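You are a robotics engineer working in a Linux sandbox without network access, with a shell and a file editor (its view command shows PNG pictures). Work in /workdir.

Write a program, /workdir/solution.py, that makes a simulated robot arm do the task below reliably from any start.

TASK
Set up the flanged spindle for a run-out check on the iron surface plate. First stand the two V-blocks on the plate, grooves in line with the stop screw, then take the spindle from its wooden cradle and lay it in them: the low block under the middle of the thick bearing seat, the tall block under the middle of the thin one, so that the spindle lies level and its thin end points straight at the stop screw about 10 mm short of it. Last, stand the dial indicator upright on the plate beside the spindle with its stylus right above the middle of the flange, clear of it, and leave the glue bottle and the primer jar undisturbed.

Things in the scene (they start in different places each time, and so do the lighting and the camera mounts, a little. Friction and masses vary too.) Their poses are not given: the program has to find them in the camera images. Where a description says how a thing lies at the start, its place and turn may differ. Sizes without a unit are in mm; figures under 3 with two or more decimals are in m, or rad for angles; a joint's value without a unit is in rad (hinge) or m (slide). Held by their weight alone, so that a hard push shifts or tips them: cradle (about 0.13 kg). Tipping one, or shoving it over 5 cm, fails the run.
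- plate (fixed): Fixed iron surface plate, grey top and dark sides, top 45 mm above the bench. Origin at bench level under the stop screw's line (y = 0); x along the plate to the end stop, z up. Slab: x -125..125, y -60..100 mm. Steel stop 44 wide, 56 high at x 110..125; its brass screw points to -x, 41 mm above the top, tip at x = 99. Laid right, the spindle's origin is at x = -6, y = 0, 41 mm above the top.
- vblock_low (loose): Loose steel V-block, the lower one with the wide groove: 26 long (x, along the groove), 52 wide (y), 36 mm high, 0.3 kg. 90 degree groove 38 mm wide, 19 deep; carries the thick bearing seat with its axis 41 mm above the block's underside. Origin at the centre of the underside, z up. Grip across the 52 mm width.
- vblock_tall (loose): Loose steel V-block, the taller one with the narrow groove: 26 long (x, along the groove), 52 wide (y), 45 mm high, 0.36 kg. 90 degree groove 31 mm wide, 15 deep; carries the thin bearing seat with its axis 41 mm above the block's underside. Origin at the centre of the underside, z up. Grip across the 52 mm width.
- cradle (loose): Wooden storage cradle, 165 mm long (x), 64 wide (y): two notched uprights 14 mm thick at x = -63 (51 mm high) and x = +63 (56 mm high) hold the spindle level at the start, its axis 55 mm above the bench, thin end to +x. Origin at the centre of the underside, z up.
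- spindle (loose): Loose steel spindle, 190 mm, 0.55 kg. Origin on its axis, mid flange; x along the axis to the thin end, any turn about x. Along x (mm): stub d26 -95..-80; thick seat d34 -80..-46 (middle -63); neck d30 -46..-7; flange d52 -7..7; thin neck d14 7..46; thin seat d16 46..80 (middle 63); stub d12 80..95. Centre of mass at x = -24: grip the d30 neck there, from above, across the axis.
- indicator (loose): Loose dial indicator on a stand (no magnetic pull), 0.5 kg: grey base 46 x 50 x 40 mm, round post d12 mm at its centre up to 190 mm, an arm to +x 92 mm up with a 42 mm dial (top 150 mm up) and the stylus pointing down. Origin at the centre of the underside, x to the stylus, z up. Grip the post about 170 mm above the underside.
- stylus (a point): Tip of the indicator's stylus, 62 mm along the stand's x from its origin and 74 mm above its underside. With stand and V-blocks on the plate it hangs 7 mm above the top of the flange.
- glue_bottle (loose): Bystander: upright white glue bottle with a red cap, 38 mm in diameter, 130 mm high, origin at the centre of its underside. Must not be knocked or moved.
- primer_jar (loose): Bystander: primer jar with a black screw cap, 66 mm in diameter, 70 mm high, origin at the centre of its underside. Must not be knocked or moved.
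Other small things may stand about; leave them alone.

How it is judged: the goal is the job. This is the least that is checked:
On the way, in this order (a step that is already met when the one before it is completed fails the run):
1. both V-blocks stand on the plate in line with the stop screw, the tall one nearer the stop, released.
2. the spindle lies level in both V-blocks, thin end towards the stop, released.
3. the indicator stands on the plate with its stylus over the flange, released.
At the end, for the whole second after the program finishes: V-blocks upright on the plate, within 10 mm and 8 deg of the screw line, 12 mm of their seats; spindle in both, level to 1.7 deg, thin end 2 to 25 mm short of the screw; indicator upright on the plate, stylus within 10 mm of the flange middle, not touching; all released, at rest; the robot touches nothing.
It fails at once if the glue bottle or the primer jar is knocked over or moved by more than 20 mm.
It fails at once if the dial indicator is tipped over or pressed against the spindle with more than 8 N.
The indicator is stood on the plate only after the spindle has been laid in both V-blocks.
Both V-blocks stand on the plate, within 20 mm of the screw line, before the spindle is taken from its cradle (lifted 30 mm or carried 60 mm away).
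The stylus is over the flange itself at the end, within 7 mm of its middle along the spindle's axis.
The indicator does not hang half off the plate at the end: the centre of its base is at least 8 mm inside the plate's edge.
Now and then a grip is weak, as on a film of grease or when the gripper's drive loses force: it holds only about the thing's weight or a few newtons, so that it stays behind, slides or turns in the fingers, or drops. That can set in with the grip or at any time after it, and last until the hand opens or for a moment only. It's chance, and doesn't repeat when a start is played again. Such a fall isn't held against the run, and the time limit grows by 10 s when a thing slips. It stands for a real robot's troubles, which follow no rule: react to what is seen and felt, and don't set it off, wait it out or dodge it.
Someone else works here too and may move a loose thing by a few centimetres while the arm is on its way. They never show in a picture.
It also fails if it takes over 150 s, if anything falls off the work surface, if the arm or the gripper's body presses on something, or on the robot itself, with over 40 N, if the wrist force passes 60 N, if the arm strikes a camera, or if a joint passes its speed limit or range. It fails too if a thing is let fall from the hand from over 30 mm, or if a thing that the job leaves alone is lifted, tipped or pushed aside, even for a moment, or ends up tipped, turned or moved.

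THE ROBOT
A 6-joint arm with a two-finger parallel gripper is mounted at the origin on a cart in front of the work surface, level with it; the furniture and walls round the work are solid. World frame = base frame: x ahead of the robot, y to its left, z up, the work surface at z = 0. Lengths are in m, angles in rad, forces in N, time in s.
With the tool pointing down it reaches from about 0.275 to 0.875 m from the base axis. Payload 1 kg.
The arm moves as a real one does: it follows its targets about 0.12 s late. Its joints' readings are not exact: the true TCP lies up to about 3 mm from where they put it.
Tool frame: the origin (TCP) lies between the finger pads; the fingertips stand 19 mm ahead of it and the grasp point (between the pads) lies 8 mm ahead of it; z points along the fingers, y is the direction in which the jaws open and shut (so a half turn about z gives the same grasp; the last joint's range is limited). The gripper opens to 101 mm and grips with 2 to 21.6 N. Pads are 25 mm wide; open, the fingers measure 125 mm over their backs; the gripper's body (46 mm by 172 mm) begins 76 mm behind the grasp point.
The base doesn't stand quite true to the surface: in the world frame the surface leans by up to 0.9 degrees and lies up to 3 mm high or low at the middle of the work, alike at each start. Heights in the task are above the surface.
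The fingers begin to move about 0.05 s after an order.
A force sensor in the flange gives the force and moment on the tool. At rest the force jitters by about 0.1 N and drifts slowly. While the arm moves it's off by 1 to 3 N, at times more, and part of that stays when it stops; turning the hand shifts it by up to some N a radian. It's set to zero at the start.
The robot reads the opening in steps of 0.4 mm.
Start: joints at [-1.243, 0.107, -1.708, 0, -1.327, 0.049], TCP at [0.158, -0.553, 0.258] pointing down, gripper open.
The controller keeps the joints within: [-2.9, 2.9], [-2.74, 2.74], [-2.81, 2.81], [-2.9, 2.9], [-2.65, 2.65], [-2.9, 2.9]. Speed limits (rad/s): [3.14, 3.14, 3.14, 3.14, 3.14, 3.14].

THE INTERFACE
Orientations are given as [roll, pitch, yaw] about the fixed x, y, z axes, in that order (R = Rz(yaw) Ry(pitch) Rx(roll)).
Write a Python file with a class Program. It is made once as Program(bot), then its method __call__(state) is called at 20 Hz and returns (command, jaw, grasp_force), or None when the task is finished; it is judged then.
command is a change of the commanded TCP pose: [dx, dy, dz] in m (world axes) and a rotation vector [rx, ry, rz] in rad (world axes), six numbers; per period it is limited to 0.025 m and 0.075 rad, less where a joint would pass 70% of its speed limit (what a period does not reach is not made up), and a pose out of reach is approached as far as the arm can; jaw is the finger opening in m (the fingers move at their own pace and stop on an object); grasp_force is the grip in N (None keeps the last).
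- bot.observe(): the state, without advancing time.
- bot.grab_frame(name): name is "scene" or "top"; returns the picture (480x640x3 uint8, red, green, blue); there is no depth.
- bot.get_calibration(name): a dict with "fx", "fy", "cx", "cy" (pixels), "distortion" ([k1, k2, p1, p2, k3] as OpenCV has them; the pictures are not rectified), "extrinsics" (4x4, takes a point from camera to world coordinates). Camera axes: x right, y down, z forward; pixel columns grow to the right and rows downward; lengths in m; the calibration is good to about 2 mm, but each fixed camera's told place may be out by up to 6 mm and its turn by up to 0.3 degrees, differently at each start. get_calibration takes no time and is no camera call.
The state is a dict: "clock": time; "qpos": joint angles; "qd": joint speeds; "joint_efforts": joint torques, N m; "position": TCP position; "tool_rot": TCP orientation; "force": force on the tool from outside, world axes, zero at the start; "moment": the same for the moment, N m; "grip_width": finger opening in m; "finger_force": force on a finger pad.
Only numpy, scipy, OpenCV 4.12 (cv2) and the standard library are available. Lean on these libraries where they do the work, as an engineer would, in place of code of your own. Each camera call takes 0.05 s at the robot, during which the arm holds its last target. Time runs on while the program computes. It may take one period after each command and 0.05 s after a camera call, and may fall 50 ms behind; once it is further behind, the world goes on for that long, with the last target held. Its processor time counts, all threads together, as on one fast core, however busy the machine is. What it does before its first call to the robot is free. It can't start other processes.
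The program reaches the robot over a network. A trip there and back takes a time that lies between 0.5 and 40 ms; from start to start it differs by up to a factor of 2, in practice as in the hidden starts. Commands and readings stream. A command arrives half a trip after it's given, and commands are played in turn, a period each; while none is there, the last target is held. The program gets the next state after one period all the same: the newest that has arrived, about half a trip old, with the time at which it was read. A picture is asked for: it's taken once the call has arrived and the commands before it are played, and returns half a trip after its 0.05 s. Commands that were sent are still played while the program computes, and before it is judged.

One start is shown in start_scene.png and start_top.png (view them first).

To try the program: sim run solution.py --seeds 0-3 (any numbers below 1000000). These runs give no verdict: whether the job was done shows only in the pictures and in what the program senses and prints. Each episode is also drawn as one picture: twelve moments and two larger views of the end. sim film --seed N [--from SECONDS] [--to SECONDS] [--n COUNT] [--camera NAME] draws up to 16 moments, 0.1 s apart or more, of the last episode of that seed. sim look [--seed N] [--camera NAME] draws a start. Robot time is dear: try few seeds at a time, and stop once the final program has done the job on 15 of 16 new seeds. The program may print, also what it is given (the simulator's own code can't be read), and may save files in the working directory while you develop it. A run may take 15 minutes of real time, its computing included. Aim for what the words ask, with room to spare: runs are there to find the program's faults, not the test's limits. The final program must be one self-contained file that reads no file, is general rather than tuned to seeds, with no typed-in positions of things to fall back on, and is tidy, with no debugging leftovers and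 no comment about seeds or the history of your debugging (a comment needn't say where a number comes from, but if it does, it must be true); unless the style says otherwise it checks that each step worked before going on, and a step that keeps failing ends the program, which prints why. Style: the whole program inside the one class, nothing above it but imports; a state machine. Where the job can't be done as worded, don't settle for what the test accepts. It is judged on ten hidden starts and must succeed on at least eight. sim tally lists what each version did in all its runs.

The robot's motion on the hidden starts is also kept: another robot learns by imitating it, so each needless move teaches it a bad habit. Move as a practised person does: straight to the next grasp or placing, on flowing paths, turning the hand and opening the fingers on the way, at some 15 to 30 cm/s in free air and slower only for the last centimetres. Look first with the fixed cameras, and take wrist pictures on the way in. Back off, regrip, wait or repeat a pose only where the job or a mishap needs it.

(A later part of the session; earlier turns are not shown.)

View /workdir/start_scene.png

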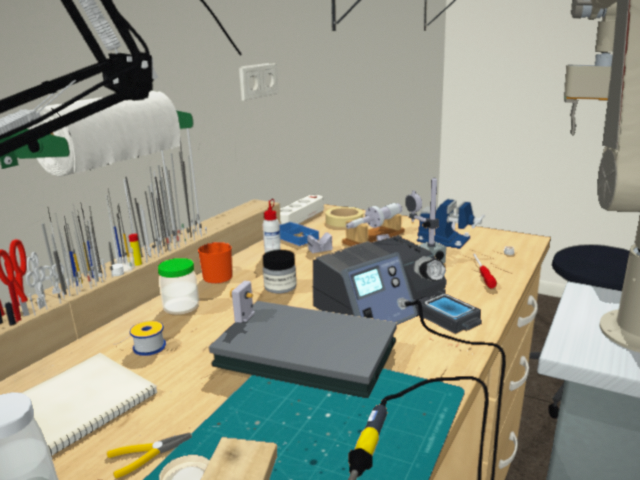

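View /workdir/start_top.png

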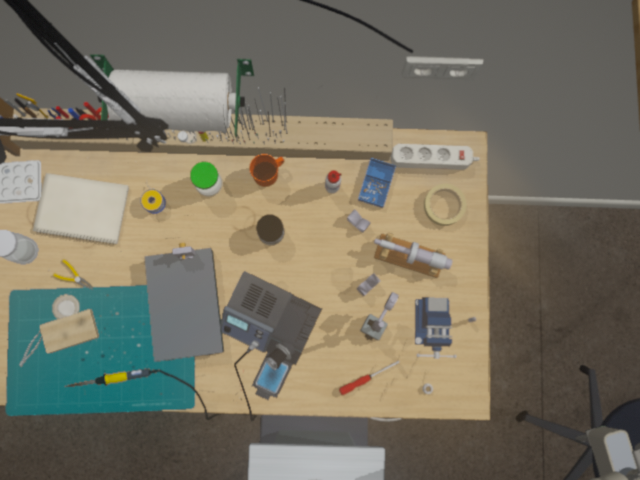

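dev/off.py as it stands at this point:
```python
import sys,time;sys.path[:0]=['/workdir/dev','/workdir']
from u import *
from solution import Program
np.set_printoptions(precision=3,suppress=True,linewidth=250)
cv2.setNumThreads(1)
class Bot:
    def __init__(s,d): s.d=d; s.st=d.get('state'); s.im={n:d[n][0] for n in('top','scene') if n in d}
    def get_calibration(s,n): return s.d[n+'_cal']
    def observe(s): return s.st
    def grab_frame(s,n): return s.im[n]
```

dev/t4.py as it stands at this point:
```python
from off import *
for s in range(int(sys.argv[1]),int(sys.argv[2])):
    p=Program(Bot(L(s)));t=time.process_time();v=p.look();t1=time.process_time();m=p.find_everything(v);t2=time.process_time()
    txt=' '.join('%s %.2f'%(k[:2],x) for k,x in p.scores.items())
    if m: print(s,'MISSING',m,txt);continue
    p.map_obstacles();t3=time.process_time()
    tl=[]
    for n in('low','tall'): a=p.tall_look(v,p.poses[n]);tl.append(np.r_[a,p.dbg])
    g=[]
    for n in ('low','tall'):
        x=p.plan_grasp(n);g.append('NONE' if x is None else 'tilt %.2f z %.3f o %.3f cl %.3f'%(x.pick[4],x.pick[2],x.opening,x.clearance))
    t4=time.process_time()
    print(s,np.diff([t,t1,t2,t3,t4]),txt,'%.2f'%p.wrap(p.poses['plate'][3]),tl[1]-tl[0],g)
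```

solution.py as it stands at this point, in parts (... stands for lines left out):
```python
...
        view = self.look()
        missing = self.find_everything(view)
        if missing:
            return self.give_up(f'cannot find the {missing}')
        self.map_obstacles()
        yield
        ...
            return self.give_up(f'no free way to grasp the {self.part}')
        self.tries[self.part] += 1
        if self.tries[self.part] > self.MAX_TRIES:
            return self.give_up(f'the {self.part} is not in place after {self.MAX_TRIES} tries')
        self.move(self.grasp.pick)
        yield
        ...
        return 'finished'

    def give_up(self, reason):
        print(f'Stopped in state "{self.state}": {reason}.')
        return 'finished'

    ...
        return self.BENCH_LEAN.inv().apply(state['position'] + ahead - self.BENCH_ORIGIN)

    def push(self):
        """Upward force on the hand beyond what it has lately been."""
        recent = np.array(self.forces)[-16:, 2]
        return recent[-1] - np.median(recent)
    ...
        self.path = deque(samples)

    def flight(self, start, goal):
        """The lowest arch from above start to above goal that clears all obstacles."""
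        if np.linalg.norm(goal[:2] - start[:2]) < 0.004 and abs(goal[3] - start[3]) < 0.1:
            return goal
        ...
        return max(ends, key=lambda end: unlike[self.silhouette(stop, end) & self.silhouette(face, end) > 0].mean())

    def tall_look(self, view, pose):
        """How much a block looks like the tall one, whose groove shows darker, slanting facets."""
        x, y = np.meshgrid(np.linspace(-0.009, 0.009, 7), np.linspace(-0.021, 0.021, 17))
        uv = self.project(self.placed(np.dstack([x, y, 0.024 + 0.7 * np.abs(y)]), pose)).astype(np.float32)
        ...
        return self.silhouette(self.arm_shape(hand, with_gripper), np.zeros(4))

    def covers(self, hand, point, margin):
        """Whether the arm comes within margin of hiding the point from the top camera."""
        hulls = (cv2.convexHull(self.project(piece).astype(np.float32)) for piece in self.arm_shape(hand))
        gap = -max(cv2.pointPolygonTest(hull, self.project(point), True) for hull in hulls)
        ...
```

```bash
cd /workdir; cp solution.py dev/v1.py; cat > solution.py <<'E'
from collections import deque
from itertools import product
from types import SimpleNamespace

import cv2
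import numpy as np
from scipy.ndimage import gaussian_filter1d
from scipy.spatial import ConvexHull
from scipy.spatial.transform import Rotation


class Program:
    """Sets up the spindle for a run-out check: V-blocks, then spindle, then dial indicator.

    A state machine. Each state is a generator that yields once per control period and returns
    the name of the next state:

        survey -> choose -> approach -> descend -> close -> carry -> release -> choose ... -> inspect

    A bump, an empty grip, a drop or a part that is not where it should be leads to 'recover',
    which looks for the part and goes back to 'choose'.

    A pose is [x, y, z, yaw, pitch] in the bench frame (z = 0 on the bench top). The hand's pose is
    that of its grasp point, with z up the fingers and y along the jaws. The top camera's told
    pose is corrected during the work from where the gripper's white lid shows in its pictures.
    """

    # The robot and its cell
    PERIOD = 0.05
    PICTURE_AGE = 0.055
    BENCH_LEAN = Rotation.from_rotvec([0.0055, 0.002, 0])  # lean and height were measured by touch
    BENCH_ORIGIN = np.array([0, 0, 0.0025])
    START_TCP, START_YAW = np.array([0.158, -0.553, 0.258]), -1.292
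    POINTING_DOWN = Rotation.from_euler('x', np.pi)
    TCP_ABOVE_GRASP = np.array([0, 0, 0.008])
    SHOULDER, UPPER_ARM, FOREARM, SIDE_OFFSET, HAND_LENGTH = 0.2645, 0.409, 0.547, 0.028, 0.290
    OVERHANG_CORNER = (0.68, 0.25)  # the wrist keeps out of the lamp's space beyond this x and y
    GRIP_FORCE = 21.6

    # Motion
    SPEED, ACCELERATION = 0.27, 0.8
    METRIC = np.array([1, 1, 1, 0.21, 0.21])  # path length per m and per rad
    CORNER, HEADROOM = 0.026, 0.028
    BUMP_FORCE = 8.0
    CLUTTER_HEIGHT = 0.115  # assumed for anything bulky that is not recognised
    CELL, GRID_ORIGIN, GRID_SIZE = 0.004, np.array([0.1, -0.7]), (225, 350)

    # The job
    BLOCKS = ('tall', 'low')
    WEIGHTS = {'tall': 3.5, 'low': 2.9, 'spindle': 5.4, 'indicator': 4.9}
    PLATE_TOP = 0.045
    SEATS_ON_PLATE = {'tall': (0.057, 0, 0.045), 'low': (-0.069, 0, 0.045), 'spindle': (-0.006, 0, 0.086)}
    STYLUS = np.array([0.062, 0, 0.074])
    MAX_TRIES = 5

    def __init__(self, bot):
        self.bot = bot
        self.shapes = self.make_shapes()
        self.top, self.scene = self.make_camera('top'), self.make_camera('scene')
        self.camera_spread = np.diag([0.004] * 3 + [0.003] * 3) ** 2
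        self.poses, self.seated, self.unchecked = {}, set(), set()
        self.tries = dict.fromkeys(self.WEIGHTS, 0)
        self.part = self.grasp = self.load = self.lost_at = None
        self.target = np.r_[self.START_TCP - self.BENCH_ORIGIN - self.TCP_ABOVE_GRASP, self.START_YAW, 0]
        self.sent = self.START_TCP, Rotation.from_euler('z', self.START_YAW) * self.POINTING_DOWN
        self.step, self.path, self.jaw = np.zeros(5), deque(), 0.1
        self.lift_forces = deque(maxlen=16)
        self.state, self.running = 'survey', self.survey()

    def __call__(self, state):
        self.hand = self.hand_pose(*self.measured(state))
        self.width, self.finger_force = state['grip_width'], state['finger_force']
        self.lift_forces.append(state['force'][2])
        while self.state != 'finished':
            try:
                next(self.running)
                return self.command(), self.jaw, self.GRIP_FORCE
            except StopIteration as end:
                self.state = end.value
                if self.state != 'finished':
                    self.running = getattr(self, self.state)()
        return None

    # ---------------------------------------------------------------- states

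    def survey(self):
        """Finds everything while the arm is still out of the way."""
        view = self.look(with_scene=True)
        missing = self.find_everything(view)
        if missing:
            return (yield from self.give_up(f'cannot find the {missing}'))
        self.first_view = view
        self.tie_scene_to_plate(view)
        self.map_obstacles()
        return 'choose'

    def choose(self):
        """Picks the next part and a grasp for it, and sets off."""
        blocks = sorted(set(self.BLOCKS) - self.seated, key=lambda name: (not self.on_plate(name), name != 'tall'))
        waiting = blocks or [name for name in ('spindle', 'indicator') if name not in self.seated][:1]
        if not waiting:
            return 'inspect'
        for self.part in waiting:
            self.grasp = self.plan_grasp(self.part)
            if self.grasp:
                break
        else:
            return (yield from self.give_up(f'there is no free way to grasp the {self.part}'))
        self.tries[self.part] += 1
        if self.tries[self.part] > self.MAX_TRIES:
            return (yield from self.give_up(f'the {self.part} is not in place after {self.MAX_TRIES} tries'))
        self.move(self.grasp.pick)
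        return 'approach'

    def approach(self):
        """Flies in and takes a last look just before the arm hides the part."""
        start, goal = self.hand[:3], self.grasp.pick[:3]
        while self.path and np.linalg.norm(self.hand[:3] - goal) > 0.125:
            ahead = self.hand + 2 * self.step
            if np.linalg.norm(ahead[:2] - goal[:2]) < 0.2 and self.covers(ahead, goal, 0.012):
                break
            if np.linalg.norm(self.hand[:3] - start) > 0.06:
                self.jaw = self.grasp.opening
            yield
        self.jaw = self.grasp.opening
        if self.on_plate(self.part) or self.covers(self.hand, goal, -0.01):
            return 'descend'
        view = self.look()
        self.calibrate(view, 0.0025)
        moved, seen = self.review(view)
        yield
        if self.part not in seen:
            return self.lose(self.part, self.poses[self.part])
        self.map_obstacles()
        if moved:
            self.grasp = self.plan_grasp(self.part)
            if not self.grasp:
                return self.lose(self.part, self.poses[self.part])
            self.jaw = self.grasp.opening
            self.move(self.grasp.pick)
        else:
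            self.grasp.pick = self.pick_pose(self.poses[self.part], self.grasp.option, self.grasp.pick[3])
            self.bend_path(self.grasp.pick)
        return 'descend'

    def descend(self):
        """Brings the open fingers down round the part."""
        while self.path:
            if self.push() > self.BUMP_FORCE:
                self.halt()
                return self.lose(self.part, self.poses[self.part])
            yield
        yield
        return 'close'

    def close(self):
        """Grips the part. While the fingers shut, the cameras check what was placed before."""
        self.jaw = 0
        yield
        yield
        view = self.look(with_scene=bool(self.unchecked))
        self.calibrate(view, 0.001)
        part = self.part
        setback = self.check_placed(view)
        if setback:
            yield from self.open_fingers()
            return setback
        for _ in range(20):
            yield
            if self.finger_force > 0.7 * self.GRIP_FORCE:
                break
        if abs(self.width - self.grasp.option.width) > 0.004:
            yield from self.open_fingers()
            return self.lose(part, self.poses[part])
        jaw_axis = self.matrix(self.grasp.pick)[:, 1]
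        self.poses[part][:3] += jaw_axis * ((self.hand[:3] - self.poses[part][:3]) @ jaw_axis)
        self.grasp.pick[:3] = self.hand[:3]
        self.load = self.local(self.placed(np.vstack(self.shapes[part]), self.poses[part]), self.grasp.pick)
        return 'carry'

    def carry(self):
        """Takes the part to its place and lowers it until the plate or the blocks bear it."""
        part, grasp = self.part, self.grasp
        end = self.destination(part, grasp.stopover)
        end[3] = grasp.end_yaw + self.wrap(end[3] - grasp.end_yaw, np.pi)
        goal = self.carried(grasp.pick, self.poses[part], end)
        self.map_obstacles(without=part)
        self.move(goal, press=0.01)
        while True:
            yield
            if self.width < grasp.option.width - 0.003:
                self.jaw, self.load = grasp.opening, None
                self.map_obstacles()
                return self.lose(part, self.hand)
            above = self.hand[2] - goal[2]
            if np.linalg.norm(self.hand[:2] - goal[:2]) < 0.02 and above < 0.04:
                if self.push() > (0.8 * self.WEIGHTS[part] if above < 0.012 else self.BUMP_FORCE):
                    break
            if not self.path:
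                return (yield from self.give_up(f'the {part} met no support at its place'))
        self.halt()
        end[:2] += self.hand[:2] - goal[:2]
        self.poses[part], self.load = end, None
        if not grasp.stopover:
            self.seated.add(part)
            self.unchecked.add(part)
        return 'release'

    def release(self):
        """Lets go. While the fingers open, the top camera sees the rest of the bench."""
        self.jaw = self.grasp.opening
        yield
        view = self.look()
        self.calibrate(view, 0.001)
        self.review(view)
        self.map_obstacles()
        yield from self.open_fingers()
        return 'choose'

    def inspect(self):
        """Draws the hand back and checks the finished set-up."""
        yield from self.step_aside(self.poses['indicator'][:3] + [0, 0, 0.04], 0.02)
        return self.check_placed(self.look(with_scene=True)) or 'finished'

    def recover(self):
        """Clears the view of where the part was lost and finds it, first nearby, then anywhere."""
        spot = np.r_[self.lost_at[:2], 0.04]
        for margin, reach in ((0.06, 0.08), (0.25, 0.3)):
            yield from self.step_aside(spot, margin)
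            view = self.look(with_scene=True)
            self.calibrate(view, 0.001)
            pose = self.find_lost(view, self.part, spot, reach)
            if pose is not None:
                self.poses[self.part] = pose
                self.review(view)
                if self.is_in_place(self.part, pose):
                    self.seated.add(self.part)
                elif self.part == 'spindle':
                    self.unchecked.update(self.BLOCKS)
                self.map_obstacles()
                return 'choose'
        return (yield from self.give_up(f'the {self.part} is lost, or lies in a way it cannot be picked up'))

    # ---------------------------------------------------------------- steps shared by the states

    def give_up(self, reason):
        print(f'Stopped in state "{self.state}": {reason}.')
        self.halt()
        yield
        return 'finished'

    def lose(self, name, where):
        self.part, self.lost_at = name, where[:3].copy()
        self.seated.discard(name)
        self.unchecked.discard(name)
        return 'recover'

    def open_fingers(self):
        self.jaw = self.grasp.opening
        for _ in range(12):
            if self.width > self.grasp.option.width + 0.008:
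                break
            yield

    def step_aside(self, point, margin):
        """Moves to the nearest free hand pose that leaves the point in the top camera's view."""
        for distance, angle in product(np.arange(0, 0.5, 0.04), np.radians([90, -90, 135, -135, 45, -45, 180])):
            goal = np.r_[self.hand[:2] + distance * np.array([np.cos(angle), np.sin(angle)]), 0, self.target[3], 0]
            goal[3] += np.clip(self.wrist_turn(goal), -2.4, 2.4) * -1 + self.wrist_turn(goal)
            goal[2] = max(self.floor(goal[None])[0] + 0.01, self.hand[2], 0.12)
            if self.reachable(goal) and not self.covers(goal, point, margin):
                self.move(goal)
                break
        while self.path:
            yield
        for _ in range(3):
            yield

    def check_placed(self, view):
        """Checks the newly placed parts in both cameras; returns the state to go to if one is wrong."""
        sights = self.sights(view) if self.unchecked else []
        for name in sorted(self.unchecked):
            pose = self.poses[name]
            clear = [sight for sight in sights if self.share_shown(name, sight.camera, sight.hidden) > 0.6]
            if name in self.BLOCKS and len(self.seated) == 1 and self.is_other_block(name, clear):
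                self.poses['low'], self.poses['tall'] = self.poses['tall'], self.poses['low']
                self.seated, self.unchecked, self.block_certainty = set(), set(), np.inf
                return 'choose'
            if len(clear) < len(sights):
                continue
            turn = 0.012 if name == 'spindle' else 0.03
            score, seen = self.match_edges(sights, self.shapes[name], pose, 0.014, pose[3] + turn * np.arange(-4, 5))
            self.dbg2 = name, score, self.local(seen[:3], pose)[:2] * 1000, seen[3] - pose[3], self.misplacement(name, seen) * 1000
            if score < 0.3:
                return self.lose(name, pose)
            self.unchecked.discard(name)
            if np.linalg.norm(seen[:2] - pose[:2]) > 0.0035 or not self.is_in_place(name, seen):
                self.poses[name] = seen
            if not self.is_in_place(name, seen):
                self.seated.discard(name)
                self.map_obstacles()
                return 'choose'
        return None

    # ---------------------------------------------------------------- where the parts belong

    def destination(self, name, stopover=False):
        """The part's seat, or for a fallen block a stopover on the plate from which it can be stood up."""
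        plate = self.poses['plate']
        if name == 'indicator':
            pose = np.r_[self.poses['spindle'][:2], self.PLATE_TOP, plate[3] - np.pi / 2, 0]
            pose[:2] -= (self.matrix(pose) @ self.STYLUS)[:2]
            return pose
        pose = np.r_[self.placed(np.array(self.SEATS_ON_PLATE[name]), plate), plate[3], 0]
        if stopover:
            return pose + np.r_[self.matrix(plate) @ [0, 0.025, 0.013], np.pi / 2, np.pi / 2]
        if name == 'spindle':
            low, tall = self.poses['low'][:2], self.poses['tall'][:2]
            axis = (tall - low) / np.linalg.norm(tall - low)
            pose[:2], pose[3] = low + axis * ((pose[:2] - low) @ axis), np.arctan2(axis[1], axis[0])
        return pose

    def misplacement(self, name, pose):
        """How far the points that matter lie from where they belong, in the plate's axes."""
        marks = {'spindle': [(-0.063, 0, 0), (0.063, 0, 0)], 'indicator': [self.STYLUS]}.get(name, [(0, 0, 0)])
        errors = self.placed(np.array(marks), pose) - self.placed(np.array(marks), self.destination(name))
        return np.abs(errors @ self.matrix(self.poses['plate'])).max(0)

    def is_in_place(self, name, pose):
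        turn = abs(self.wrap(pose[3] - self.destination(name)[3], np.pi))
        square = pose[4] == 0 and turn < (0.4 if name == 'indicator' else 0.1)
        return square and np.all(self.misplacement(name, pose) < (0.0055, 0.006 if name == 'indicator' else 0.005, 0.003))

    def on_plate(self, name):
        x, y, _ = self.local(self.poses[name][:3], self.poses['plate'])
        return abs(x) < 0.125 and -0.06 < y < 0.1

    # ---------------------------------------------------------------- grasps

    def grasp_options(self, name):
        """Ways to grip the part as it lies now, the easiest first."""
        def option(awkward, point, width, gap, tilt=0.0, turn=0.0):
            return SimpleNamespace(awkward=awkward, point=np.array(point), width=width, gap=gap, tilt=tilt, turn=turn)

        pitch = self.poses[name][4]
        if name == 'spindle':
            return [option(30 * (0.038 - gap), (-0.026, 0, -0.003), 0.030, gap, tilt=pitch) for gap in (0.038, 0.02)]
        if name == 'indicator':
            return [option(0, (0, 0, 0.169), 0.012, 0.038, turn=turn) for turn in (0, np.pi / 2)]
        options, taller = [], 0.003 * (name == 'tall')
        for gap in (0.03, 0.018):
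            narrow = 30 * (0.03 - gap)
            if pitch:
                options += [option(narrow + abs(tilt - 0.785), (-0.007, 0, 0.021 + taller), 0.052, gap, tilt)
                            for tilt in (0.785, 0.65, 0.92, 0, 0.3, -0.3, -0.6)]
                continue
            for tilt in (0, -0.25, 0.25, -0.45, 0.45, -0.62, 0.62):
                awkward = narrow + 6 * abs(tilt)
                options += [option(awkward + 60 * up, (0, 0, 0.025 + taller + up), 0.052, gap, tilt) for up in (0, 0.006)]
                # A grip across the block's length is kept for when neighbours leave no room across its width.
                options.append(option(awkward + 6, (0, 0, 0.02 + 2 * taller), 0.026, gap, tilt, np.pi / 2))
        return sorted(options, key=lambda option: option.awkward)

    def pick_pose(self, pose, option, near_yaw):
        """The hand pose for a grasp option, out of its two half turns the one nearer near_yaw."""
        yaw = pose[3] + option.turn
        half_turns = np.round((near_yaw - yaw) / np.pi)
        return np.r_[self.placed(option.point, pose), yaw + np.pi * half_turns, option.tilt * (-1) ** half_turns]

    def carried(self, pick, pose, end):
        """The hand pose that brings a part, gripped at pose from pick, to end."""
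        axes = self.matrix(end) @ self.matrix(pose).T @ self.matrix(pick)
        yaw = pick[3] + end[3] - pose[3]
        tilt = np.arctan2(-axes[2, 0], axes[2, 2])
        return np.r_[self.placed(self.local(pick[:3], pose), end), yaw, tilt]

    def plan_grasp(self, name):
        """The grasp that best joins clearance, an upright hand and little turning; None if there is none."""
        pose = self.poses[name]
        layers = self.distance_layers(self.height_map(without=name))
        ends = []
        for stopover in (False, True) if name in self.BLOCKS and pose[4] else (False,):
            end = self.destination(name, stopover)
            symmetry = np.pi if name in self.BLOCKS and not stopover else 2 * np.pi
            short = self.wrap(end[3] - pose[3], symmetry)
            for turn in (short, short - np.copysign(symmetry, short)):
                ends.append((abs(turn) + 5 * stopover, stopover, np.r_[end[:3], pose[3] + turn, end[4]]))
        best, best_cost = None, np.inf
        for option in self.grasp_options(name):
            if option.awkward > best_cost:
                break
            body = self.hand_points(option.width + option.gap)
            for half_turn in (0, -np.pi, np.pi):
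                pick = self.pick_pose(pose, option, self.target[3] + half_turn)
                clearance = self.clearance(layers, self.placed(body, pick))
                cost = option.awkward + 700 * max(0.016 - clearance, 0) + abs(pick[3] - self.target[3])
                if clearance < 0.003 or cost > best_cost or not self.reachable(pick):
                    continue
                for extra, stopover, end in ends:
                    place = self.carried(pick, pose, end)
                    if (cost + extra < best_cost and abs(place[4]) < 0.95 and self.reachable(place)
                            and self.clearance(layers, self.placed(body, place)) > 0.003):
                        best_cost = cost + extra
                        best = SimpleNamespace(option=option, opening=option.width + option.gap, pick=pick,
                                               stopover=stopover, end_yaw=end[3], clearance=clearance)
        return best

    @staticmethod
    def hand_points(opening):
        """Points on the fingers and on the gripper's body, in the hand's frame."""
        fingers = product((-0.0125, 0, 0.0125), (-1, 1), (0, 0.013), (-0.011, 0.02, 0.05))
        body = product((-0.023, 0, 0.023), np.linspace(-0.086, 0.086, 13), (0.076, 0.11, 0.155))
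        return np.array([(x, side * (opening / 2 + y), z) for x, side, y, z in fingers] + list(body))

    # ---------------------------------------------------------------- the arm

    def measured(self, state):
        """The grasp point and the hand's rotation on the bench, as the robot reads them."""
        to_bench = self.BENCH_LEAN.inv()
        rotation = to_bench * Rotation.from_euler('xyz', state['tool_rot']) * self.POINTING_DOWN
        return to_bench.apply(state['position'] - self.BENCH_ORIGIN) - rotation.apply(self.TCP_ABOVE_GRASP), rotation

    def hand_pose(self, position, rotation):
        yaw, tilt, _ = rotation.as_euler('ZYX')
        return np.r_[position, self.target[3] + self.wrap(yaw - self.target[3]), tilt]

    def push(self):
        """Upward force on the hand beyond what it has lately been."""
        return self.lift_forces[-1] - np.median(self.lift_forces)

    def arm(self, hand):
        """The wrist point, the elbow point and the three wrist joint angles for a hand pose."""
        axes = self.matrix(hand)
        wrist = hand[:3] + self.HAND_LENGTH * axes[:, 2]
        radius, rise = np.hypot(*wrist[:2]), wrist[2] - self.SHOULDER
        swing = np.arctan2(wrist[1], wrist[0]) + np.arctan2(self.SIDE_OFFSET, radius)
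        span = np.hypot(radius, rise)
        bend = (span ** 2 + self.UPPER_ARM ** 2 - self.FOREARM ** 2) / (2 * span * self.UPPER_ARM)
        lift = np.arctan2(rise, radius) + np.arccos(np.clip(bend, -1, 1))
        out, up = self.UPPER_ARM * np.cos(lift), self.UPPER_ARM * np.sin(lift)
        elbow = np.r_[wrist[:2] * out / radius, self.SHOULDER + up]
        forearm = self.matrix([0, 0, 0, swing, np.arctan2(radius - out, rise - up)])
        return wrist, elbow, Rotation.from_matrix(forearm.T @ axes * [-1, 1, -1]).as_euler('ZYZ')

    @staticmethod
    def wrist_turn(hand):
        """The last joint's angle for an upright hand, not wrapped."""
        return np.arctan2(hand[1], hand[0]) - hand[3]

    def reachable(self, hand):
        wrist, _, (roll, bend, turn) = self.arm(hand)
        in_cell = 0.28 < np.hypot(*wrist[:2]) < 0.80 and not np.all(wrist[:2] > self.OVERHANG_CORNER)
        return in_cell and abs(roll) < 1.3 and 0.45 < bend < 2.3 and abs(turn) < 2.7 and abs(self.wrist_turn(hand)) < 3

    # ---------------------------------------------------------------- motion

    def command(self):
        """Advances along the path by one period and returns the change of the commanded pose."""
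        previous, self.target = self.target, self.path.popleft() if self.path else self.target
        self.step = self.target - previous
        position = self.BENCH_LEAN.apply(self.placed(self.TCP_ABOVE_GRASP, self.target)) + self.BENCH_ORIGIN
        rotation = self.BENCH_LEAN * Rotation.from_matrix(self.matrix(self.target)) * self.POINTING_DOWN
        shift, turn = position - self.sent[0], (rotation * self.sent[1].inv()).as_rotvec()
        shift *= 0.024 / max(np.linalg.norm(shift), 0.024)
        turn *= 0.073 / max(np.linalg.norm(turn), 0.073)
        self.sent = self.sent[0] + shift, Rotation.from_rotvec(turn) * self.sent[1]
        return np.r_[shift, turn]

    def halt(self):
        """Stops at once and takes back any downward travel that the arm has not made yet."""
        self.path.clear()
        self.target = np.r_[self.target[:2], max(self.target[2], self.hand[2] - 0.0005), self.target[3:]]
        self.step = np.zeros(5)

    def move(self, goal, press=0.0):
        """Plans a rounded path over the obstacles to goal, and on below it by press, blended with the present motion."""
        braking = np.linalg.norm(self.step * self.METRIC) / self.PERIOD ** 2 / self.ACCELERATION
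        run_out = self.step * braking / 2
        start = self.target + run_out
        points = self.rounded(np.vstack([start, self.flight(start, goal), goal - [0, 0, press, 0, 0]]))
        lengths = np.linalg.norm(np.diff(points, axis=0) * self.METRIC, axis=1)
        done = np.cumsum(lengths) - lengths / 2
        left = lengths.sum() - done
        leaving = 0.025 + 5 * done if braking < 1 else self.SPEED
        arriving = 0.02 + 3.5 * np.maximum(left - press - 0.002, 0) if press else 0.04 + 4 * left
        speed = np.minimum(np.sqrt(2 * self.ACCELERATION * np.minimum(done, left)) + 1e-6, self.SPEED)
        speed = np.minimum(speed, np.minimum(leaving, arriving))
        times = np.r_[0, np.cumsum(lengths / speed)] / self.PERIOD
        ticks = np.arange(1, max(times[-1], braking) + 1)
        samples = np.stack([np.interp(ticks, times, column) for column in points.T], 1)
        self.path = deque(samples - np.outer(np.maximum(1 - ticks / max(braking, 1e-6), 0) ** 2, run_out))

    def bend_path(self, goal):
        """Eases a small change of the goal into what is left of the path."""
        path = np.array(self.path or [self.target])
        share = np.minimum(np.arange(1, len(path) + 1) / max(0.45 * len(path), 1), 1)
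        self.path = deque(path + np.outer(share ** 2 * (3 - 2 * share), goal - path[-1]))

    def rounded(self, corners, spacing=0.002):
        along = np.r_[0, np.cumsum(np.linalg.norm(np.diff(corners, axis=0) * self.METRIC, axis=1) + 1e-9)]
        stations = np.linspace(0, along[-1], int(along[-1] / spacing) + 3)
        points = np.stack([np.interp(stations, along, column) for column in corners.T], 1)
        pad = int(4 * self.CORNER / spacing) + 1
        points = np.pad(points, ((pad, pad), (0, 0)), 'reflect', reflect_type='odd')
        return gaussian_filter1d(points, self.CORNER / spacing, axis=0)[pad:-pad]

    def flight(self, start, goal):
        """The lowest arch from above start to above goal that clears all obstacles."""
        share = np.linspace(0, 1, 41)
        track = start + np.outer(share, goal - start)
        floor = np.maximum(self.floor(track), track[:, 2])
        corners = ConvexHull(np.r_[np.c_[share, floor], [[0, -1], [1, -1]]]).vertices
        arch = np.sort(corners[corners < len(share)])
        track[:, 2] = np.interp(share, share[arch], floor[arch])
        return track

    def floor(self, track):
        """For each hand pose, the least height at which the hand and its load pass over things."""
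        body = self.hand_points(0.08) if self.load is None else np.vstack([self.hand_points(self.width), self.load])
        points = np.array([self.placed(body, hand) for hand in track])
        return (self.heights_near[self.cells(points)] - points[..., 2]).max(1) + track[:, 2] + self.HEADROOM

    # ---------------------------------------------------------------- obstacles

    def cells(self, points):
        index = ((points[..., :2] - self.GRID_ORIGIN) / self.CELL + 0.5).astype(int)
        return index[..., 0].clip(0, self.GRID_SIZE[0] - 1), index[..., 1].clip(0, self.GRID_SIZE[1] - 1)

    def map_obstacles(self, without=None):
        """Heights of the unrecognised clutter, and of everything within 24 mm of each cell."""
        x, y = np.indices(self.GRID_SIZE) * self.CELL + self.GRID_ORIGIN[:, None, None]
        self.clutter = np.zeros(self.GRID_SIZE, np.float32)
        solid = np.ones(self.GRID_SIZE, bool)
        for z, height in ((0, 0.05), (0.05, self.CLUTTER_HEIGHT)):
            solid &= self.sample(self.clutter_mask, self.project(np.dstack([x, y, np.full_like(x, z)]))) > 0
            self.clutter[solid] = height
        self.heights_near = cv2.dilate(self.height_map(without), cv2.getStructuringElement(cv2.MORPH_ELLIPSE, (13, 13)))

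    def height_map(self, without):
        heights = self.clutter.copy()
        for name in self.poses.keys() - {without}:
            for piece in self.shapes['bottle_space' if name == 'bottle' else name]:
                points = self.placed(piece, self.poses[name])
                corners = (16 * (points[:, 1::-1] - self.GRID_ORIGIN[::-1]) / self.CELL).astype(np.int32)
                level = 0.005 * np.ceil(points[:, 2].max() / 0.005 - 0.01)
                layer = cv2.fillConvexPoly(np.zeros_like(heights), cv2.convexHull(corners), level, shift=4)
                np.maximum(heights, layer, out=heights)
        return heights

    def distance_layers(self, heights):
        return [(level, self.CELL * cv2.distanceTransform((heights < level).astype(np.uint8), cv2.DIST_L2, 5))
                for level in np.unique(heights)[1:]]

    def clearance(self, layers, points):
        cells = self.cells(points)
        return min(np.hypot(distance[cells], np.maximum(points[:, 2] - level, 0)).min() for level, distance in layers)

    # ---------------------------------------------------------------- pictures

    def look(self, with_scene=False):
        """A top picture sorted by colour, with the hand's pose at the moment it was taken."""
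        before = self.bot.observe()
        picture = self.bot.grab_frame('top')
        after = self.bot.observe()
        view = self.colours(picture)
        view.scene = self.bot.grab_frame('scene') if with_scene else None
        share = 1 - self.PICTURE_AGE / max(after['clock'] - before['clock'], self.PERIOD)
        (p0, r0), (p1, r1) = self.measured(before), self.measured(after)
        view.rotation = Rotation.from_rotvec(share * (r1 * r0.inv()).as_rotvec()) * r0
        view.hand = self.hand_pose(p0 + share * (p1 - p0), view.rotation)
        return view

    def colours(self, picture):
        """Tells grey steel from yellow wood by hue, which shadows leave alone, after taking off the haze."""
        x, y = np.meshgrid(np.linspace(0.3, 0.8, 60), np.linspace(-0.35, 0.35, 80))
        u, v = self.project(np.c_[x.ravel(), y.ravel(), np.zeros(x.size)]).astype(int).T
        bench = picture[v, u].astype(np.float32)
        darkest = bench[np.argsort(bench.sum(1))[:20]].mean(0)
        red, green, blue = (cv2.log(np.maximum(channel - dark, 0) + 24)
                            for channel, dark in zip(cv2.split(picture.astype(np.float32)), darkest))
        warmth = red - blue
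        wood_warmth = np.median(warmth[v, u][warmth[v, u] > 0.25])
        grey_warmth = max(wood_warmth - 0.45, 0.02)
        tone = (warmth - grey_warmth) / (wood_warmth - grey_warmth)
        light = cv2.exp(green - np.median(green[v, u][tone[v, u] > 0.7]))
        steel = np.clip(1 - tone, 0, 1) * np.clip(3 + tone / 0.3, 0, 1) * (green - (red + blue) / 2 < 0.15)
        redness = red - green - np.abs(green - blue)
        return SimpleNamespace(picture=picture, light=light, tone=tone, steel=steel, redness=redness,
                               on_wood=steel - np.clip(tone, 0, 1))

    @staticmethod
    def feature(view, name):
        """An image that is near 1 on the named thing and near -1 round it."""
        if name == 'plate':
            flat = np.exp(-np.abs(cv2.Laplacian(view.light, -1, ksize=3)) / 0.15)
            return view.steel * (flat + np.clip(5 * view.light - 2, 0, 1)) - 1
        if name == 'jar':
            return np.clip(2 - 4 * view.light, -1, 1) - np.clip(view.tone - 2, 0, 1)
        if name == 'bottle':
            red = np.clip(5 * view.redness - 0.25, 0, 1)
            near_red = cv2.dilate(red, np.ones((17, 17), np.uint8))
            return (np.minimum(view.on_wood + 2 * red, 1) + 1) * near_red - 1
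        return view.on_wood

    def sights(self, view):
        """For both cameras: the edges that are new since the first pictures, and what the arm hides."""
        self.scene.centre = self.scene.centre + self.plate_pixel - self.project(self.plate_middle(), self.scene)
        pairs = (self.top, view.picture, self.first_view.picture), (self.scene, view.scene, self.first_view.scene)
        return [SimpleNamespace(camera=camera, edges=self.edges(self.log_grey(now) - self.log_grey(first)),
                                hidden=self.arm_mask(view.hand, camera=camera)) for camera, now, first in pairs]

    @staticmethod
    def log_grey(picture):
        return cv2.log(cv2.cvtColor(picture, cv2.COLOR_RGB2GRAY).astype(np.float32) + 10)

    @staticmethod
    def edges(image):
        """Edge directions as doubled angles, so that neither an edge's sign nor its contrast counts."""
        gx, gy = cv2.Sobel(image, -1, 1, 0, scale=1 / 8), cv2.Sobel(image, -1, 0, 1, scale=1 / 8)
        energy = cv2.GaussianBlur(gx * gx + gy * gy, (0, 0), 1.5) + 0.015 ** 2
        return cv2.merge([(gx * gx - gy * gy) / energy, 2 * gx * gy / energy])

    def arm_shape(self, hand, with_gripper=True):
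        wrist, elbow, _ = self.arm(hand)
        back = (elbow - wrist) / np.linalg.norm(elbow - wrist)
        left = np.cross(back, self.matrix(hand)[:, 2])
        left /= np.linalg.norm(left)
        forearm = np.array([back, left, np.cross(back, left)])
        gripper = self.shapes['gripper'] if with_gripper else self.shapes['gripper'][:1]
        return [wrist + piece @ forearm for piece in self.shapes['forearm']] + [self.placed(piece, hand) for piece in gripper]

    def arm_mask(self, hand, with_gripper=True, camera=None):
        return self.silhouette(self.arm_shape(hand, with_gripper), np.zeros(5), camera)

    def covers(self, hand, point, margin):
        """Whether the arm comes within margin of hiding the point from the top camera."""
        hulls = (cv2.convexHull(self.project(piece).astype(np.float32)) for piece in self.arm_shape(hand))
        gap = -max(cv2.pointPolygonTest(hull, self.project(point), True) for hull in hulls)
        return gap < margin * self.pixels_per_metre(point)

    def share_shown(self, name, camera, hidden):
        points, _ = self.outline(self.shapes[name], self.poses[name], camera)
        return 1 - self.sample(hidden, self.project(self.placed(points, self.poses[name]), camera)[None]).mean()

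    # ---------------------------------------------------------------- finding things

    def find_everything(self, view):
        """Finds all poses and the clutter; returns the name of a thing that is missing, if any."""
        foreign = ((view.tone < 0.55) | (view.tone > 2)).astype(np.uint8)
        taken = np.zeros_like(foreign)
        # name, height of its origin, turns to try, least score
        for name, z, turn, needed in (('plate', 0, np.pi, 0.4), ('spindle', 0.055, 2 * np.pi, 0.5), ('indicator', 0, 2 * np.pi, 0.45),
                                      ('jar', 0, 0.1, 0.4), ('bottle', 0, 0.1, 0.4), ('low', 0, np.pi, 0.35), ('tall', 0, np.pi, 0.35)):
            shape = self.shapes[name][:1] if name == 'plate' else self.shapes[name]
            skipped = taken
            if name in self.BLOCKS:
                solid = cv2.morphologyEx(foreign & ~taken, cv2.MORPH_CLOSE, np.ones((5, 5), np.uint8))
                skipped = taken | cv2.morphologyEx(solid, cv2.MORPH_OPEN, np.ones((23, 23), np.uint8))
            feature = self.feature(view, name) * (1 - skipped)
            _, pose = self.search(feature, shape, np.array([0.55, 0, z, 0, 0]), 0.45, np.arange(0, turn, 0.14))
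            score, pose = self.search(feature, shape, pose, 0.02, pose[3] + 0.05 * np.arange(-2, 3))
            self.scores = {**getattr(self, 'scores', {}), name: score}
            if score < needed:
                return name
            if name == 'plate':
                pose = self.fit_plate(view, pose)
            elif name in self.WEIGHTS:
                pose = self.refine(view.on_wood, shape, pose)
            self.poses[name] = pose
            taken = taken | self.silhouette(self.shapes[name], pose)
        lead = self.tall_look(view, self.poses['tall']) - self.tall_look(view, self.poses['low'])
        if lead < 0:
            self.poses['low'], self.poses['tall'] = self.poses['tall'], self.poses['low']
        self.block_certainty = abs(lead)
        self.poses['cradle'] = self.poses['spindle'] * [1, 1, 0, 1, 1]
        taken |= self.silhouette(self.shapes['cradle'], self.poses['cradle'])
        foreign[cv2.dilate(taken, np.ones((7, 7), np.uint8)) > 0] = 0
        self.clutter_mask = cv2.morphologyEx(foreign, cv2.MORPH_OPEN, np.ones((3, 3), np.uint8))
        return None

    def fit_plate(self, view, pose):
        """Fits the plate's top face, and turns it so that the stop is at its +x end."""
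        face, stop = self.shapes['plate'][:1], self.shapes['plate'][1:2]
        colour = np.median(view.picture[self.silhouette(face, pose) > 0], axis=0)
        unlike = np.abs(view.picture - colour).max(2).astype(np.float32)
        pose = self.refine(-np.minimum(unlike, 50), face, pose)
        other_way = np.r_[self.placed(np.array([0, 0.04, 0]), pose), pose[3] + np.pi, 0]
        detail = np.abs(cv2.Laplacian(unlike, -1, ksize=3))
        inner = cv2.erode(self.silhouette(face, pose), np.ones((5, 5), np.uint8))
        return max(pose, other_way, key=lambda way: detail[cv2.dilate(self.silhouette(stop, way), np.ones((7, 7))) & inner > 0].mean())

    def tall_look(self, view, pose):
        """How much a block looks like the tall one, whose groove shows darker, slanting facets."""
        x, y = np.meshgrid(np.linspace(-0.009, 0.009, 7), np.linspace(-0.021, 0.021, 17))
        pixels = self.project(self.placed(np.dstack([x, y, 0.024 + 0.7 * np.abs(y)]), pose))
        patch = np.log(self.sample(view.light, pixels, cv2.INTER_CUBIC))
        facets = patch - patch.mean(0) - patch.mean(1, keepdims=True)
        return 8 * facets.std() - patch.mean()

    def is_other_block(self, name, sights):
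        """Whether the side view shows the first placed block to be the other one, against what its top looked like."""
        pose, other = self.poses[name], 'low' if name == 'tall' else 'tall'
        side = [sight for sight in sights if sight.camera is self.scene]
        if not side:
            return False
        own_fit, other_fit = (self.match_edges(side, self.shapes[kind], pose, 0.004, pose[3:4])[0] for kind in (name, other))
        self.dbg3 = own_fit, other_fit, self.block_certainty
        return other_fit - own_fit > 0.3 * self.block_certainty

    def feature_for(self, view, name, hidden):
        """The thing's feature image, blank on the arm, the clutter and the other things."""
        blank = hidden | self.clutter_mask
        for other in self.poses.keys() - {name, 'cradle'}:
            blank |= self.silhouette(self.shapes[other], self.poses[other])
        return self.feature(view, name) * (1 - blank), blank

    def review(self, view):
        """Finds the loose things on the bench again; returns whether one has moved, and which were seen."""
        hidden = self.arm_mask(view.hand)
        moved, seen = False, set()
        for name in ('jar', 'bottle', *self.WEIGHTS):
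            if self.on_plate(name) or (name != self.part and self.share_shown(name, self.top, hidden) < 0.8):
                continue
            shape, before = self.shapes[name], self.poses[name]
            feature, blank = self.feature_for(view, name, hidden)
            score, pose = self.search(feature, shape, before, 0.055, before[3:4])
            if score < 0.5 or np.linalg.norm(pose - before) > 0.004:
                score, pose = self.search(feature, shape, before, 0.055, before[3] + 0.1 * np.arange(-4, 5))
            if name == self.part: self.dbg4 = score, (pose - before) * 1000, np.linalg.norm(view.hand[:3] - before[:3])
            if score < (0.3 if name == self.part else 0.5):
                continue
            seen.add(name)
            if name in self.WEIGHTS:
                pose = self.refine(view.on_wood, shape, pose, blank)
            else:
                pose[3] = before[3]
            if np.linalg.norm((pose - before) * [1, 1, 1, 0.03, 0]) > 0.005:
                moved, self.poses[name] = True, pose
                if name == 'spindle' and pose[4] == 0:
                    self.poses['cradle'] = pose * [1, 1, 0, 1, 1]
        return moved, seen

    def find_lost(self, view, name, spot, reach):
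        """The part's pose within reach of the spot, on the bench or on the plate, upright or fallen; None if not found."""
        shape, before = self.shapes[name], self.poses[name]
        # height of the origin and pitch for each way the part can rest on a flat top
        rests = {'spindle': [(0.0267, -0.123)], 'indicator': [(0, 0)]}.get(name, [(0, 0), (0.013, np.pi / 2)])
        yaws = np.arange(0, 2 * np.pi, 0.13)
        feature, blank = self.feature_for(view, name, self.arm_mask(view.hand))
        found = [self.search(feature, shape, np.r_[spot[:2], z, 0, pitch], reach, yaws) for z, pitch in rests]
        if not self.on_plate(name):
            score, pose = self.search(feature, shape, before, 0.02, before[3] + 0.05 * np.arange(-3, 4))
            found.append((score + 0.08 * (name == 'spindle'), pose))
        score, pose = max(found, key=lambda fit: fit[0])
        self.dbg5 = [found]
        if score > 0.45:
            _, pose = self.search(feature, shape, pose, 0.01, pose[3] + 0.04 * np.arange(-3, 4))
            return self.refine(view.on_wood, shape, pose, blank)
        sights, seat = self.sights(view), self.destination(name)
        found = [self.match_edges(sights, shape, seat, 0.03, seat[3] + 0.03 * np.arange(-4, 5))]
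        for z, pitch in rests:
            _, pose = self.match_edges(sights, shape, np.r_[spot[:2], self.PLATE_TOP + z, 0, pitch], min(reach, 0.15), yaws)
            found.append(self.match_edges(sights, shape, pose, 0.01, pose[3] + 0.03 * np.arange(-3, 4)))
        score, pose = max(found, key=lambda fit: fit[0])
        self.dbg5.append(found)
        return pose if score > 0.4 else None

    # ---------------------------------------------------------------- camera corrections

    def calibrate(self, view, accuracy):
        """Kalman update of the top camera's pose from the gripper's lid; what it saw before moves along."""
        hand, lid = np.r_[view.hand[:3], 0, 0], [view.rotation.apply(self.shapes['lid'][0])]
        middle = lid[0].mean(0)
        expected = self.placed(middle, hand)
        scale = self.pixels_per_metre(expected)
        nudged = np.array([self.project(expected, self.nudged(self.top, change)) for change in 1e-4 * np.eye(6)])
        jacobian = (nudged - self.project(expected)).T / 1e-4
        spread = jacobian @ self.camera_spread @ jacobian.T + np.eye(2) * (accuracy * scale) ** 2
        feature, hidden = view.steel ** 2 * view.light, self.arm_mask(view.hand, with_gripper=False)
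        score, pose = self.search(feature, lid, hand, 0.004 + 3 * np.sqrt(spread.max()) / scale, [0], hidden)
        pose = self.refine(feature, lid, pose, hidden, free=(0, 1))
        miss = self.project(self.placed(middle, pose)) - self.project(expected)
        self.dbg = score, (pose - hand)[:2] * 1000, miss @ np.linalg.solve(spread, miss)
        if score < 0.1 or miss @ np.linalg.solve(spread, miss) > 20:
            return
        gain = self.camera_spread @ jacobian.T @ np.linalg.inv(spread)
        self.camera_spread -= gain @ jacobian @ self.camera_spread
        pixels = {name: self.project(pose[:3]) for name, pose in self.poses.items() if name not in self.seated}
        self.top = self.nudged(self.top, gain @ miss)
        for name, pixel in pixels.items():
            self.poses[name][:2] = self.unproject(pixel, self.poses[name][2])

    def tie_scene_to_plate(self, view):
        """Notes where the plate shows in the scene picture, so that both cameras agree about it."""
        edges = self.edges(self.log_grey(view.scene))
        sight = SimpleNamespace(camera=self.scene, edges=edges, hidden=np.zeros((480, 640), np.uint8))
        plate = self.poses['plate']
        seen = [self.match_edges([sight], self.shapes['plate'][:2], plate, 0.04, plate[3:4])[1]]
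        self.plate_pixel = self.project(self.plate_middle() + seen[0][:3] - plate[:3], self.scene)

    def plate_middle(self):
        return self.placed(self.shapes['plate'][0].mean(0), self.poses['plate'])

    # ---------------------------------------------------------------- matching shapes to pictures

    def search(self, feature, shape, near, reach, yaws, hidden=None):
        """Score and pose, within reach of near, where the top picture's feature is high on the shape and low round it."""
        vertices = np.vstack(shape)
        middle = np.r_[near[:2], self.placed(vertices, near)[:, 2].mean()]
        span = int(reach * self.pixels_per_metre(middle))
        best = -1, near.copy()
        for yaw in yaws:
            pose = np.r_[near[:3], yaw, near[4]]
            pixels = self.project(self.placed(vertices, pose))
            low, high = pixels.min(0).astype(int) - 4, pixels.max(0).astype(int) + 6
            if low.min() < 0 or np.any(high > (640, 480)):
                continue
            box = np.s_[low[1]:high[1], low[0]:high[0]]
            inside = self.silhouette(shape, pose)[box]
            ring = cv2.dilate(inside, np.ones((7, 7), np.uint8)) - inside
            if hidden is not None:
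                inside, ring = inside & ~hidden[box], ring & ~hidden[box]
            kernel = (inside / max(inside.sum(), 1) - ring / max(ring.sum(), 1)).astype(np.float32) / 2
            first, last = np.maximum(low - span, 0), high + span
            window = feature[first[1]:last[1], first[0]:last[0]]
            _, score, _, at = cv2.minMaxLoc(cv2.matchTemplate(window, kernel, cv2.TM_CCORR))
            if score > best[0]:
                pose[:2] = self.unproject(self.project(middle) + first + at - low, middle[2])
                best = score, pose
        return best

    def refine(self, feature, shape, pose, hidden=None, free=(0, 1, 3)):
        """Moves the pose until its outline in the top picture lies where the feature falls off outwards."""
        pose, offsets = pose.copy(), np.arange(-3.5, 3.6, 0.25)
        for width in (2.5, 1.5, 1.0):
            points, normals = self.outline(shape, pose)
            pixels = self.project(self.placed(points, pose))
            across = pixels[:, None] + offsets[:, None] * normals[:, None]
            profile = self.sample(feature, across, cv2.INTER_LINEAR)
            fall = np.maximum(profile[:, :-4] - profile[:, 4:], 0) ** 2 * np.exp(-(offsets[2:-2] / width) ** 2 / 8) + 1e-9
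            gap = fall @ offsets[2:-2] / fall.sum(1)
            weight = fall.max(1) ** 0.25
            if hidden is not None:
                weight *= 1 - self.sample(hidden, across).max(1)
            moved = [self.project(self.placed(points, pose + 1e-4 * np.eye(5)[axis])) for axis in free]
            jacobian = ((moved - pixels) * normals).sum(2).T / 1e-4
            step = np.zeros(len(free))
            for _ in range(4):
                robust = weight / np.hypot(1, 2 * (gap - jacobian @ step) / width)
                step = np.linalg.lstsq(jacobian * robust[:, None], gap * robust, rcond=1e-3)[0]
            pose[list(free)] += step
        return pose

    def match_edges(self, sights, shape, near, reach, yaws):
        """Score and pose, within reach of near, where the shape's outline lies best on the edges in all sights."""
        steps = np.linspace(-reach, reach, 2 * min(int(reach / 0.0007), 60) + 1)
        shifts = np.dstack([*np.meshgrid(steps, steps), np.zeros((len(steps), len(steps)))])
        middle = np.r_[near[:2], self.placed(np.vstack(shape), near)[:, 2].mean()]
        slides = [self.project(middle + shifts, sight.camera) - self.project(middle, sight.camera) for sight in sights]
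        best = -1, near.copy()
        for yaw in yaws:
            pose = np.r_[near[:3], yaw, near[4]]
            scores = np.mean([self.edge_scores(sight, shape, pose, slide) for sight, slide in zip(sights, slides)], axis=0)
            at = np.unravel_index(scores.argmax(), scores.shape)
            if scores[at] > best[0]:
                best = scores[at], pose + np.r_[shifts[at], 0, 0]
        return best

    def edge_scores(self, sight, shape, pose, slides):
        """Mean agreement of the outline with the picture's edges, for each slide of it in pixels."""
        points, normals = self.outline(shape, pose, sight.camera)
        pixels = self.project(self.placed(points, pose), sight.camera).round().astype(int)
        shown = self.sample(sight.hidden, pixels[None])[0] == 0
        low, span = pixels.min(0), int(np.abs(slides).max()) + 3
        size = pixels.max(0) - low + 1
        kernel = np.zeros((size[1], size[0], 2), np.float32)
        nx, ny = normals[shown].T
        np.add.at(kernel, tuple((pixels[shown] - low).T[::-1]), np.c_[nx * nx - ny * ny, 2 * nx * ny] / max(shown.sum(), 1))
        window = cv2.warpAffine(sight.edges, np.c_[np.eye(2), span - low], size + 2 * span, flags=cv2.INTER_NEAREST)
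        return self.sample(cv2.matchTemplate(window, kernel, cv2.TM_CCORR), slides + span, cv2.INTER_CUBIC)

    def silhouette(self, shape, pose, camera=None):
        mask = np.zeros((480, 640), np.uint8)
        for piece in shape:
            pixels = 16 * self.project(self.placed(piece, pose), camera)
            cv2.fillConvexPoly(mask, cv2.convexHull(pixels.round().astype(np.int32)), 1, shift=4)
        return mask

    def outline(self, shape, pose, camera=None):
        """Points of the shape on its outline in the picture, a pixel apart, and the outward normals there."""
        borders, points, normals = [], [], []
        for piece in shape:
            pixels = self.project(self.placed(piece, pose), camera).astype(np.float32)
            tails = cv2.convexHull(pixels, returnPoints=False).ravel()
            heads = np.roll(tails, -1)
            lengths = np.linalg.norm(pixels[heads] - pixels[tails], axis=1)
            outward = (pixels[heads] - pixels[tails])[:, ::-1] * [1, -1] / lengths[:, None]
            ends = np.cumsum(lengths)
            stations = np.arange(0.5, ends[-1])
            side = np.searchsorted(ends, stations)
            back = ((ends[side] - stations) / lengths[side])[:, None]
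            points.append(piece[tails[side]] * back + piece[heads[side]] * (1 - back))
            normals.append(outward[side])
            borders.append((outward, (pixels[tails] * outward).sum(1)))
        points, normals = np.vstack(points), np.vstack(normals)
        beside = self.project(self.placed(points, pose), camera) + 1.5 * normals
        outside = np.all([(beside @ outward.T > limits).any(1) for outward, limits in borders], axis=0)
        return points[outside], normals[outside]

    @staticmethod
    def sample(image, pixels, interpolation=cv2.INTER_NEAREST):
        return cv2.remap(image, pixels.astype(np.float32), None, interpolation)

    # ---------------------------------------------------------------- geometry

    def make_camera(self, name):
        told = self.bot.get_calibration(name)
        place, to_bench = np.array(told['extrinsics']), self.BENCH_LEAN.inv().as_matrix()
        return SimpleNamespace(eye=to_bench @ (place[:3, 3] - self.BENCH_ORIGIN), axes=to_bench @ place[:3, :3],
                               focal=np.array([told['fx'], told['fy']]), centre=np.array([told['cx'], told['cy']]),
                               barrel=told['distortion'][0])

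    @staticmethod
    def nudged(camera, change):
        eye, axes = camera.eye + change[:3], Rotation.from_rotvec(change[3:]).as_matrix() @ camera.axes
        return SimpleNamespace(**{**vars(camera), 'eye': eye, 'axes': axes})

    def project(self, points, camera=None):
        camera = camera or self.top
        seen = (points - camera.eye) @ camera.axes
        flat = seen[..., :2] / seen[..., 2:]
        return flat * (1 + camera.barrel * (flat[..., :1] ** 2 + flat[..., 1:] ** 2)) * camera.focal + camera.centre

    def unproject(self, pixel, z):
        """The x and y at height z behind a pixel of the top picture."""
        flat = cv2.undistortPoints(((pixel - self.top.centre) / self.top.focal)[None], np.eye(3), np.r_[self.top.barrel, 0, 0, 0])
        ray = self.top.axes @ np.r_[flat.ravel(), 1]
        return self.top.eye[:2] + ray[:2] * (z - self.top.eye[2]) / ray[2]

    def pixels_per_metre(self, point):
        return self.top.focal[0] / (self.top.eye[2] - point[2])

    @staticmethod
    def wrap(angle, period=2 * np.pi):
        return (angle + period / 2) % period - period / 2

    @staticmethod
    def matrix(pose):
        cy, sy, cp, sp = np.cos(pose[3]), np.sin(pose[3]), np.cos(pose[4]), np.sin(pose[4])
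        return np.array([[cy * cp, -sy, cy * sp], [sy * cp, cy, sy * sp], [-sp, 0, cp]])

    def placed(self, points, pose):
        return points @ self.matrix(pose).T + pose[:3]

    def local(self, points, pose):
        return (points - pose[:3]) @ self.matrix(pose)

    @staticmethod
    def make_shapes():
        """Each thing as a list of convex pieces, written here in mm."""
        def box(x, y, z):
            return np.array(list(product(x, y, z)))

        def rod(axis, ends, diameter, u=0, v=0):
            angles = np.linspace(0, 2 * np.pi, 16, endpoint=False)
            ring = np.c_[u + diameter / 2 * np.cos(angles), v + diameter / 2 * np.sin(angles)]
            return np.vstack([np.insert(ring, 'xyz'.index(axis), end, axis=1) for end in ends])

        def vblock(height, depth):
            half = (0, 0), (26, 0), (26, height), (depth, height), (0, height - depth)
            return [np.array([(x, side * y, z) for x in (-13, 13) for y, z in half]) for side in (-1, 1)]

        steps = (-95, -80, 26), (-80, -46, 34), (-46, -7, 30), (-7, 7, 52), (7, 46, 14), (46, 80, 16), (80, 95, 12)
        shapes = {
            'plate': [box((-125, 125), (-60, 100), (44, 45)), box((110, 125), (-22, 22), (45, 101)), rod('x', (99, 135), 9, 0, 86)],
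            'low': vblock(36, 19),
            'tall': vblock(45, 15.5),
            'spindle': [rod('x', (start, end), diameter) for start, end, diameter in steps],
            'cradle': [box((-83, 83), (-32, 32), (0, 10)), box((-70, -56), (-32, 32), (0, 51)), box((56, 70), (-32, 32), (0, 56))],
            'indicator': [box((-23, 23), (-25, 25), (0, 40)), rod('x', (-31, -23), 18, 0, 22), rod('z', (40, 190), 12),
                          rod('x', (0, 62), 8, 0, 92), rod('y', (-9, 9), 42, 62, 124), rod('z', (74, 150), 8, 62, 0)],
            'jar': [rod('z', (0, 70), 66)],
            'bottle': [rod('z', (0, 85), 38), rod('z', (85, 108), 28)],
            'bottle_space': [rod('z', (0, 130), 38)],
            'lid': [np.vstack([rod('z', (155,), 16, x, y) for x, y in product((-12.5, 12.5), (-74.5, 74.5))])],
            'gripper': [rod('z', (155, 290), 52), box((-23, 23), (-86, 86), (76, 155)),
                        box((-13, 13), (-55, -30), (-11, 76)), box((-13, 13), (30, 55), (-11, 76))],
            'forearm': [rod('y', (-26, 80), 58), box((0, 85), (18, 40), (-22, 22)),
                        rod('x', (80, 210), 62, 33, 0), rod('x', (210, 560), 46, 33, 0)],
        }
        return {name: [piece / 1000 for piece in pieces] for name, pieces in shapes.items()}
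E
cat > dev/t4.py <<'E'
from off import *
A=[]
for s in range(int(sys.argv[1]),int(sys.argv[2])):
    p=Program(Bot(L(s)));t=time.process_time();v=p.look(True);t1=time.process_time();m=p.find_everything(v);t2=time.process_time()
    txt=' '.join('%s %.2f'%(k[:2],x) for k,x in p.scores.items())
    if m: print(s,'MISSING',m,txt);continue
    p.tie_scene_to_plate(v);p.map_obstacles();t3=time.process_time()
    g=[]
    for n in ('tall','low'):
        x=p.plan_grasp(n);g.append('NONE' if x is None else 'tilt %5.2f z %.0f o %.0f cl %2.0f'%(x.pick[4],x.pick[2]*1e3,x.opening*1e3,x.clearance*1e3))
    t4=time.process_time();r=p.review(v);t5=time.process_time()
    print(s,(np.diff([t,t1,t2,t3,t4,t5])*1e3).astype(int),txt,'%5.2f'%p.wrap(p.poses['plate'][3]),'%.2f'%p.block_certainty,(p.plate_pixel-p.project(p.plate_middle(),p.scene)).round(1),p.poses['bottle'][:2].round(2),' | '.join(g),r[0],len(r[1]))
E
python3 dev/t4.py 0 60
```

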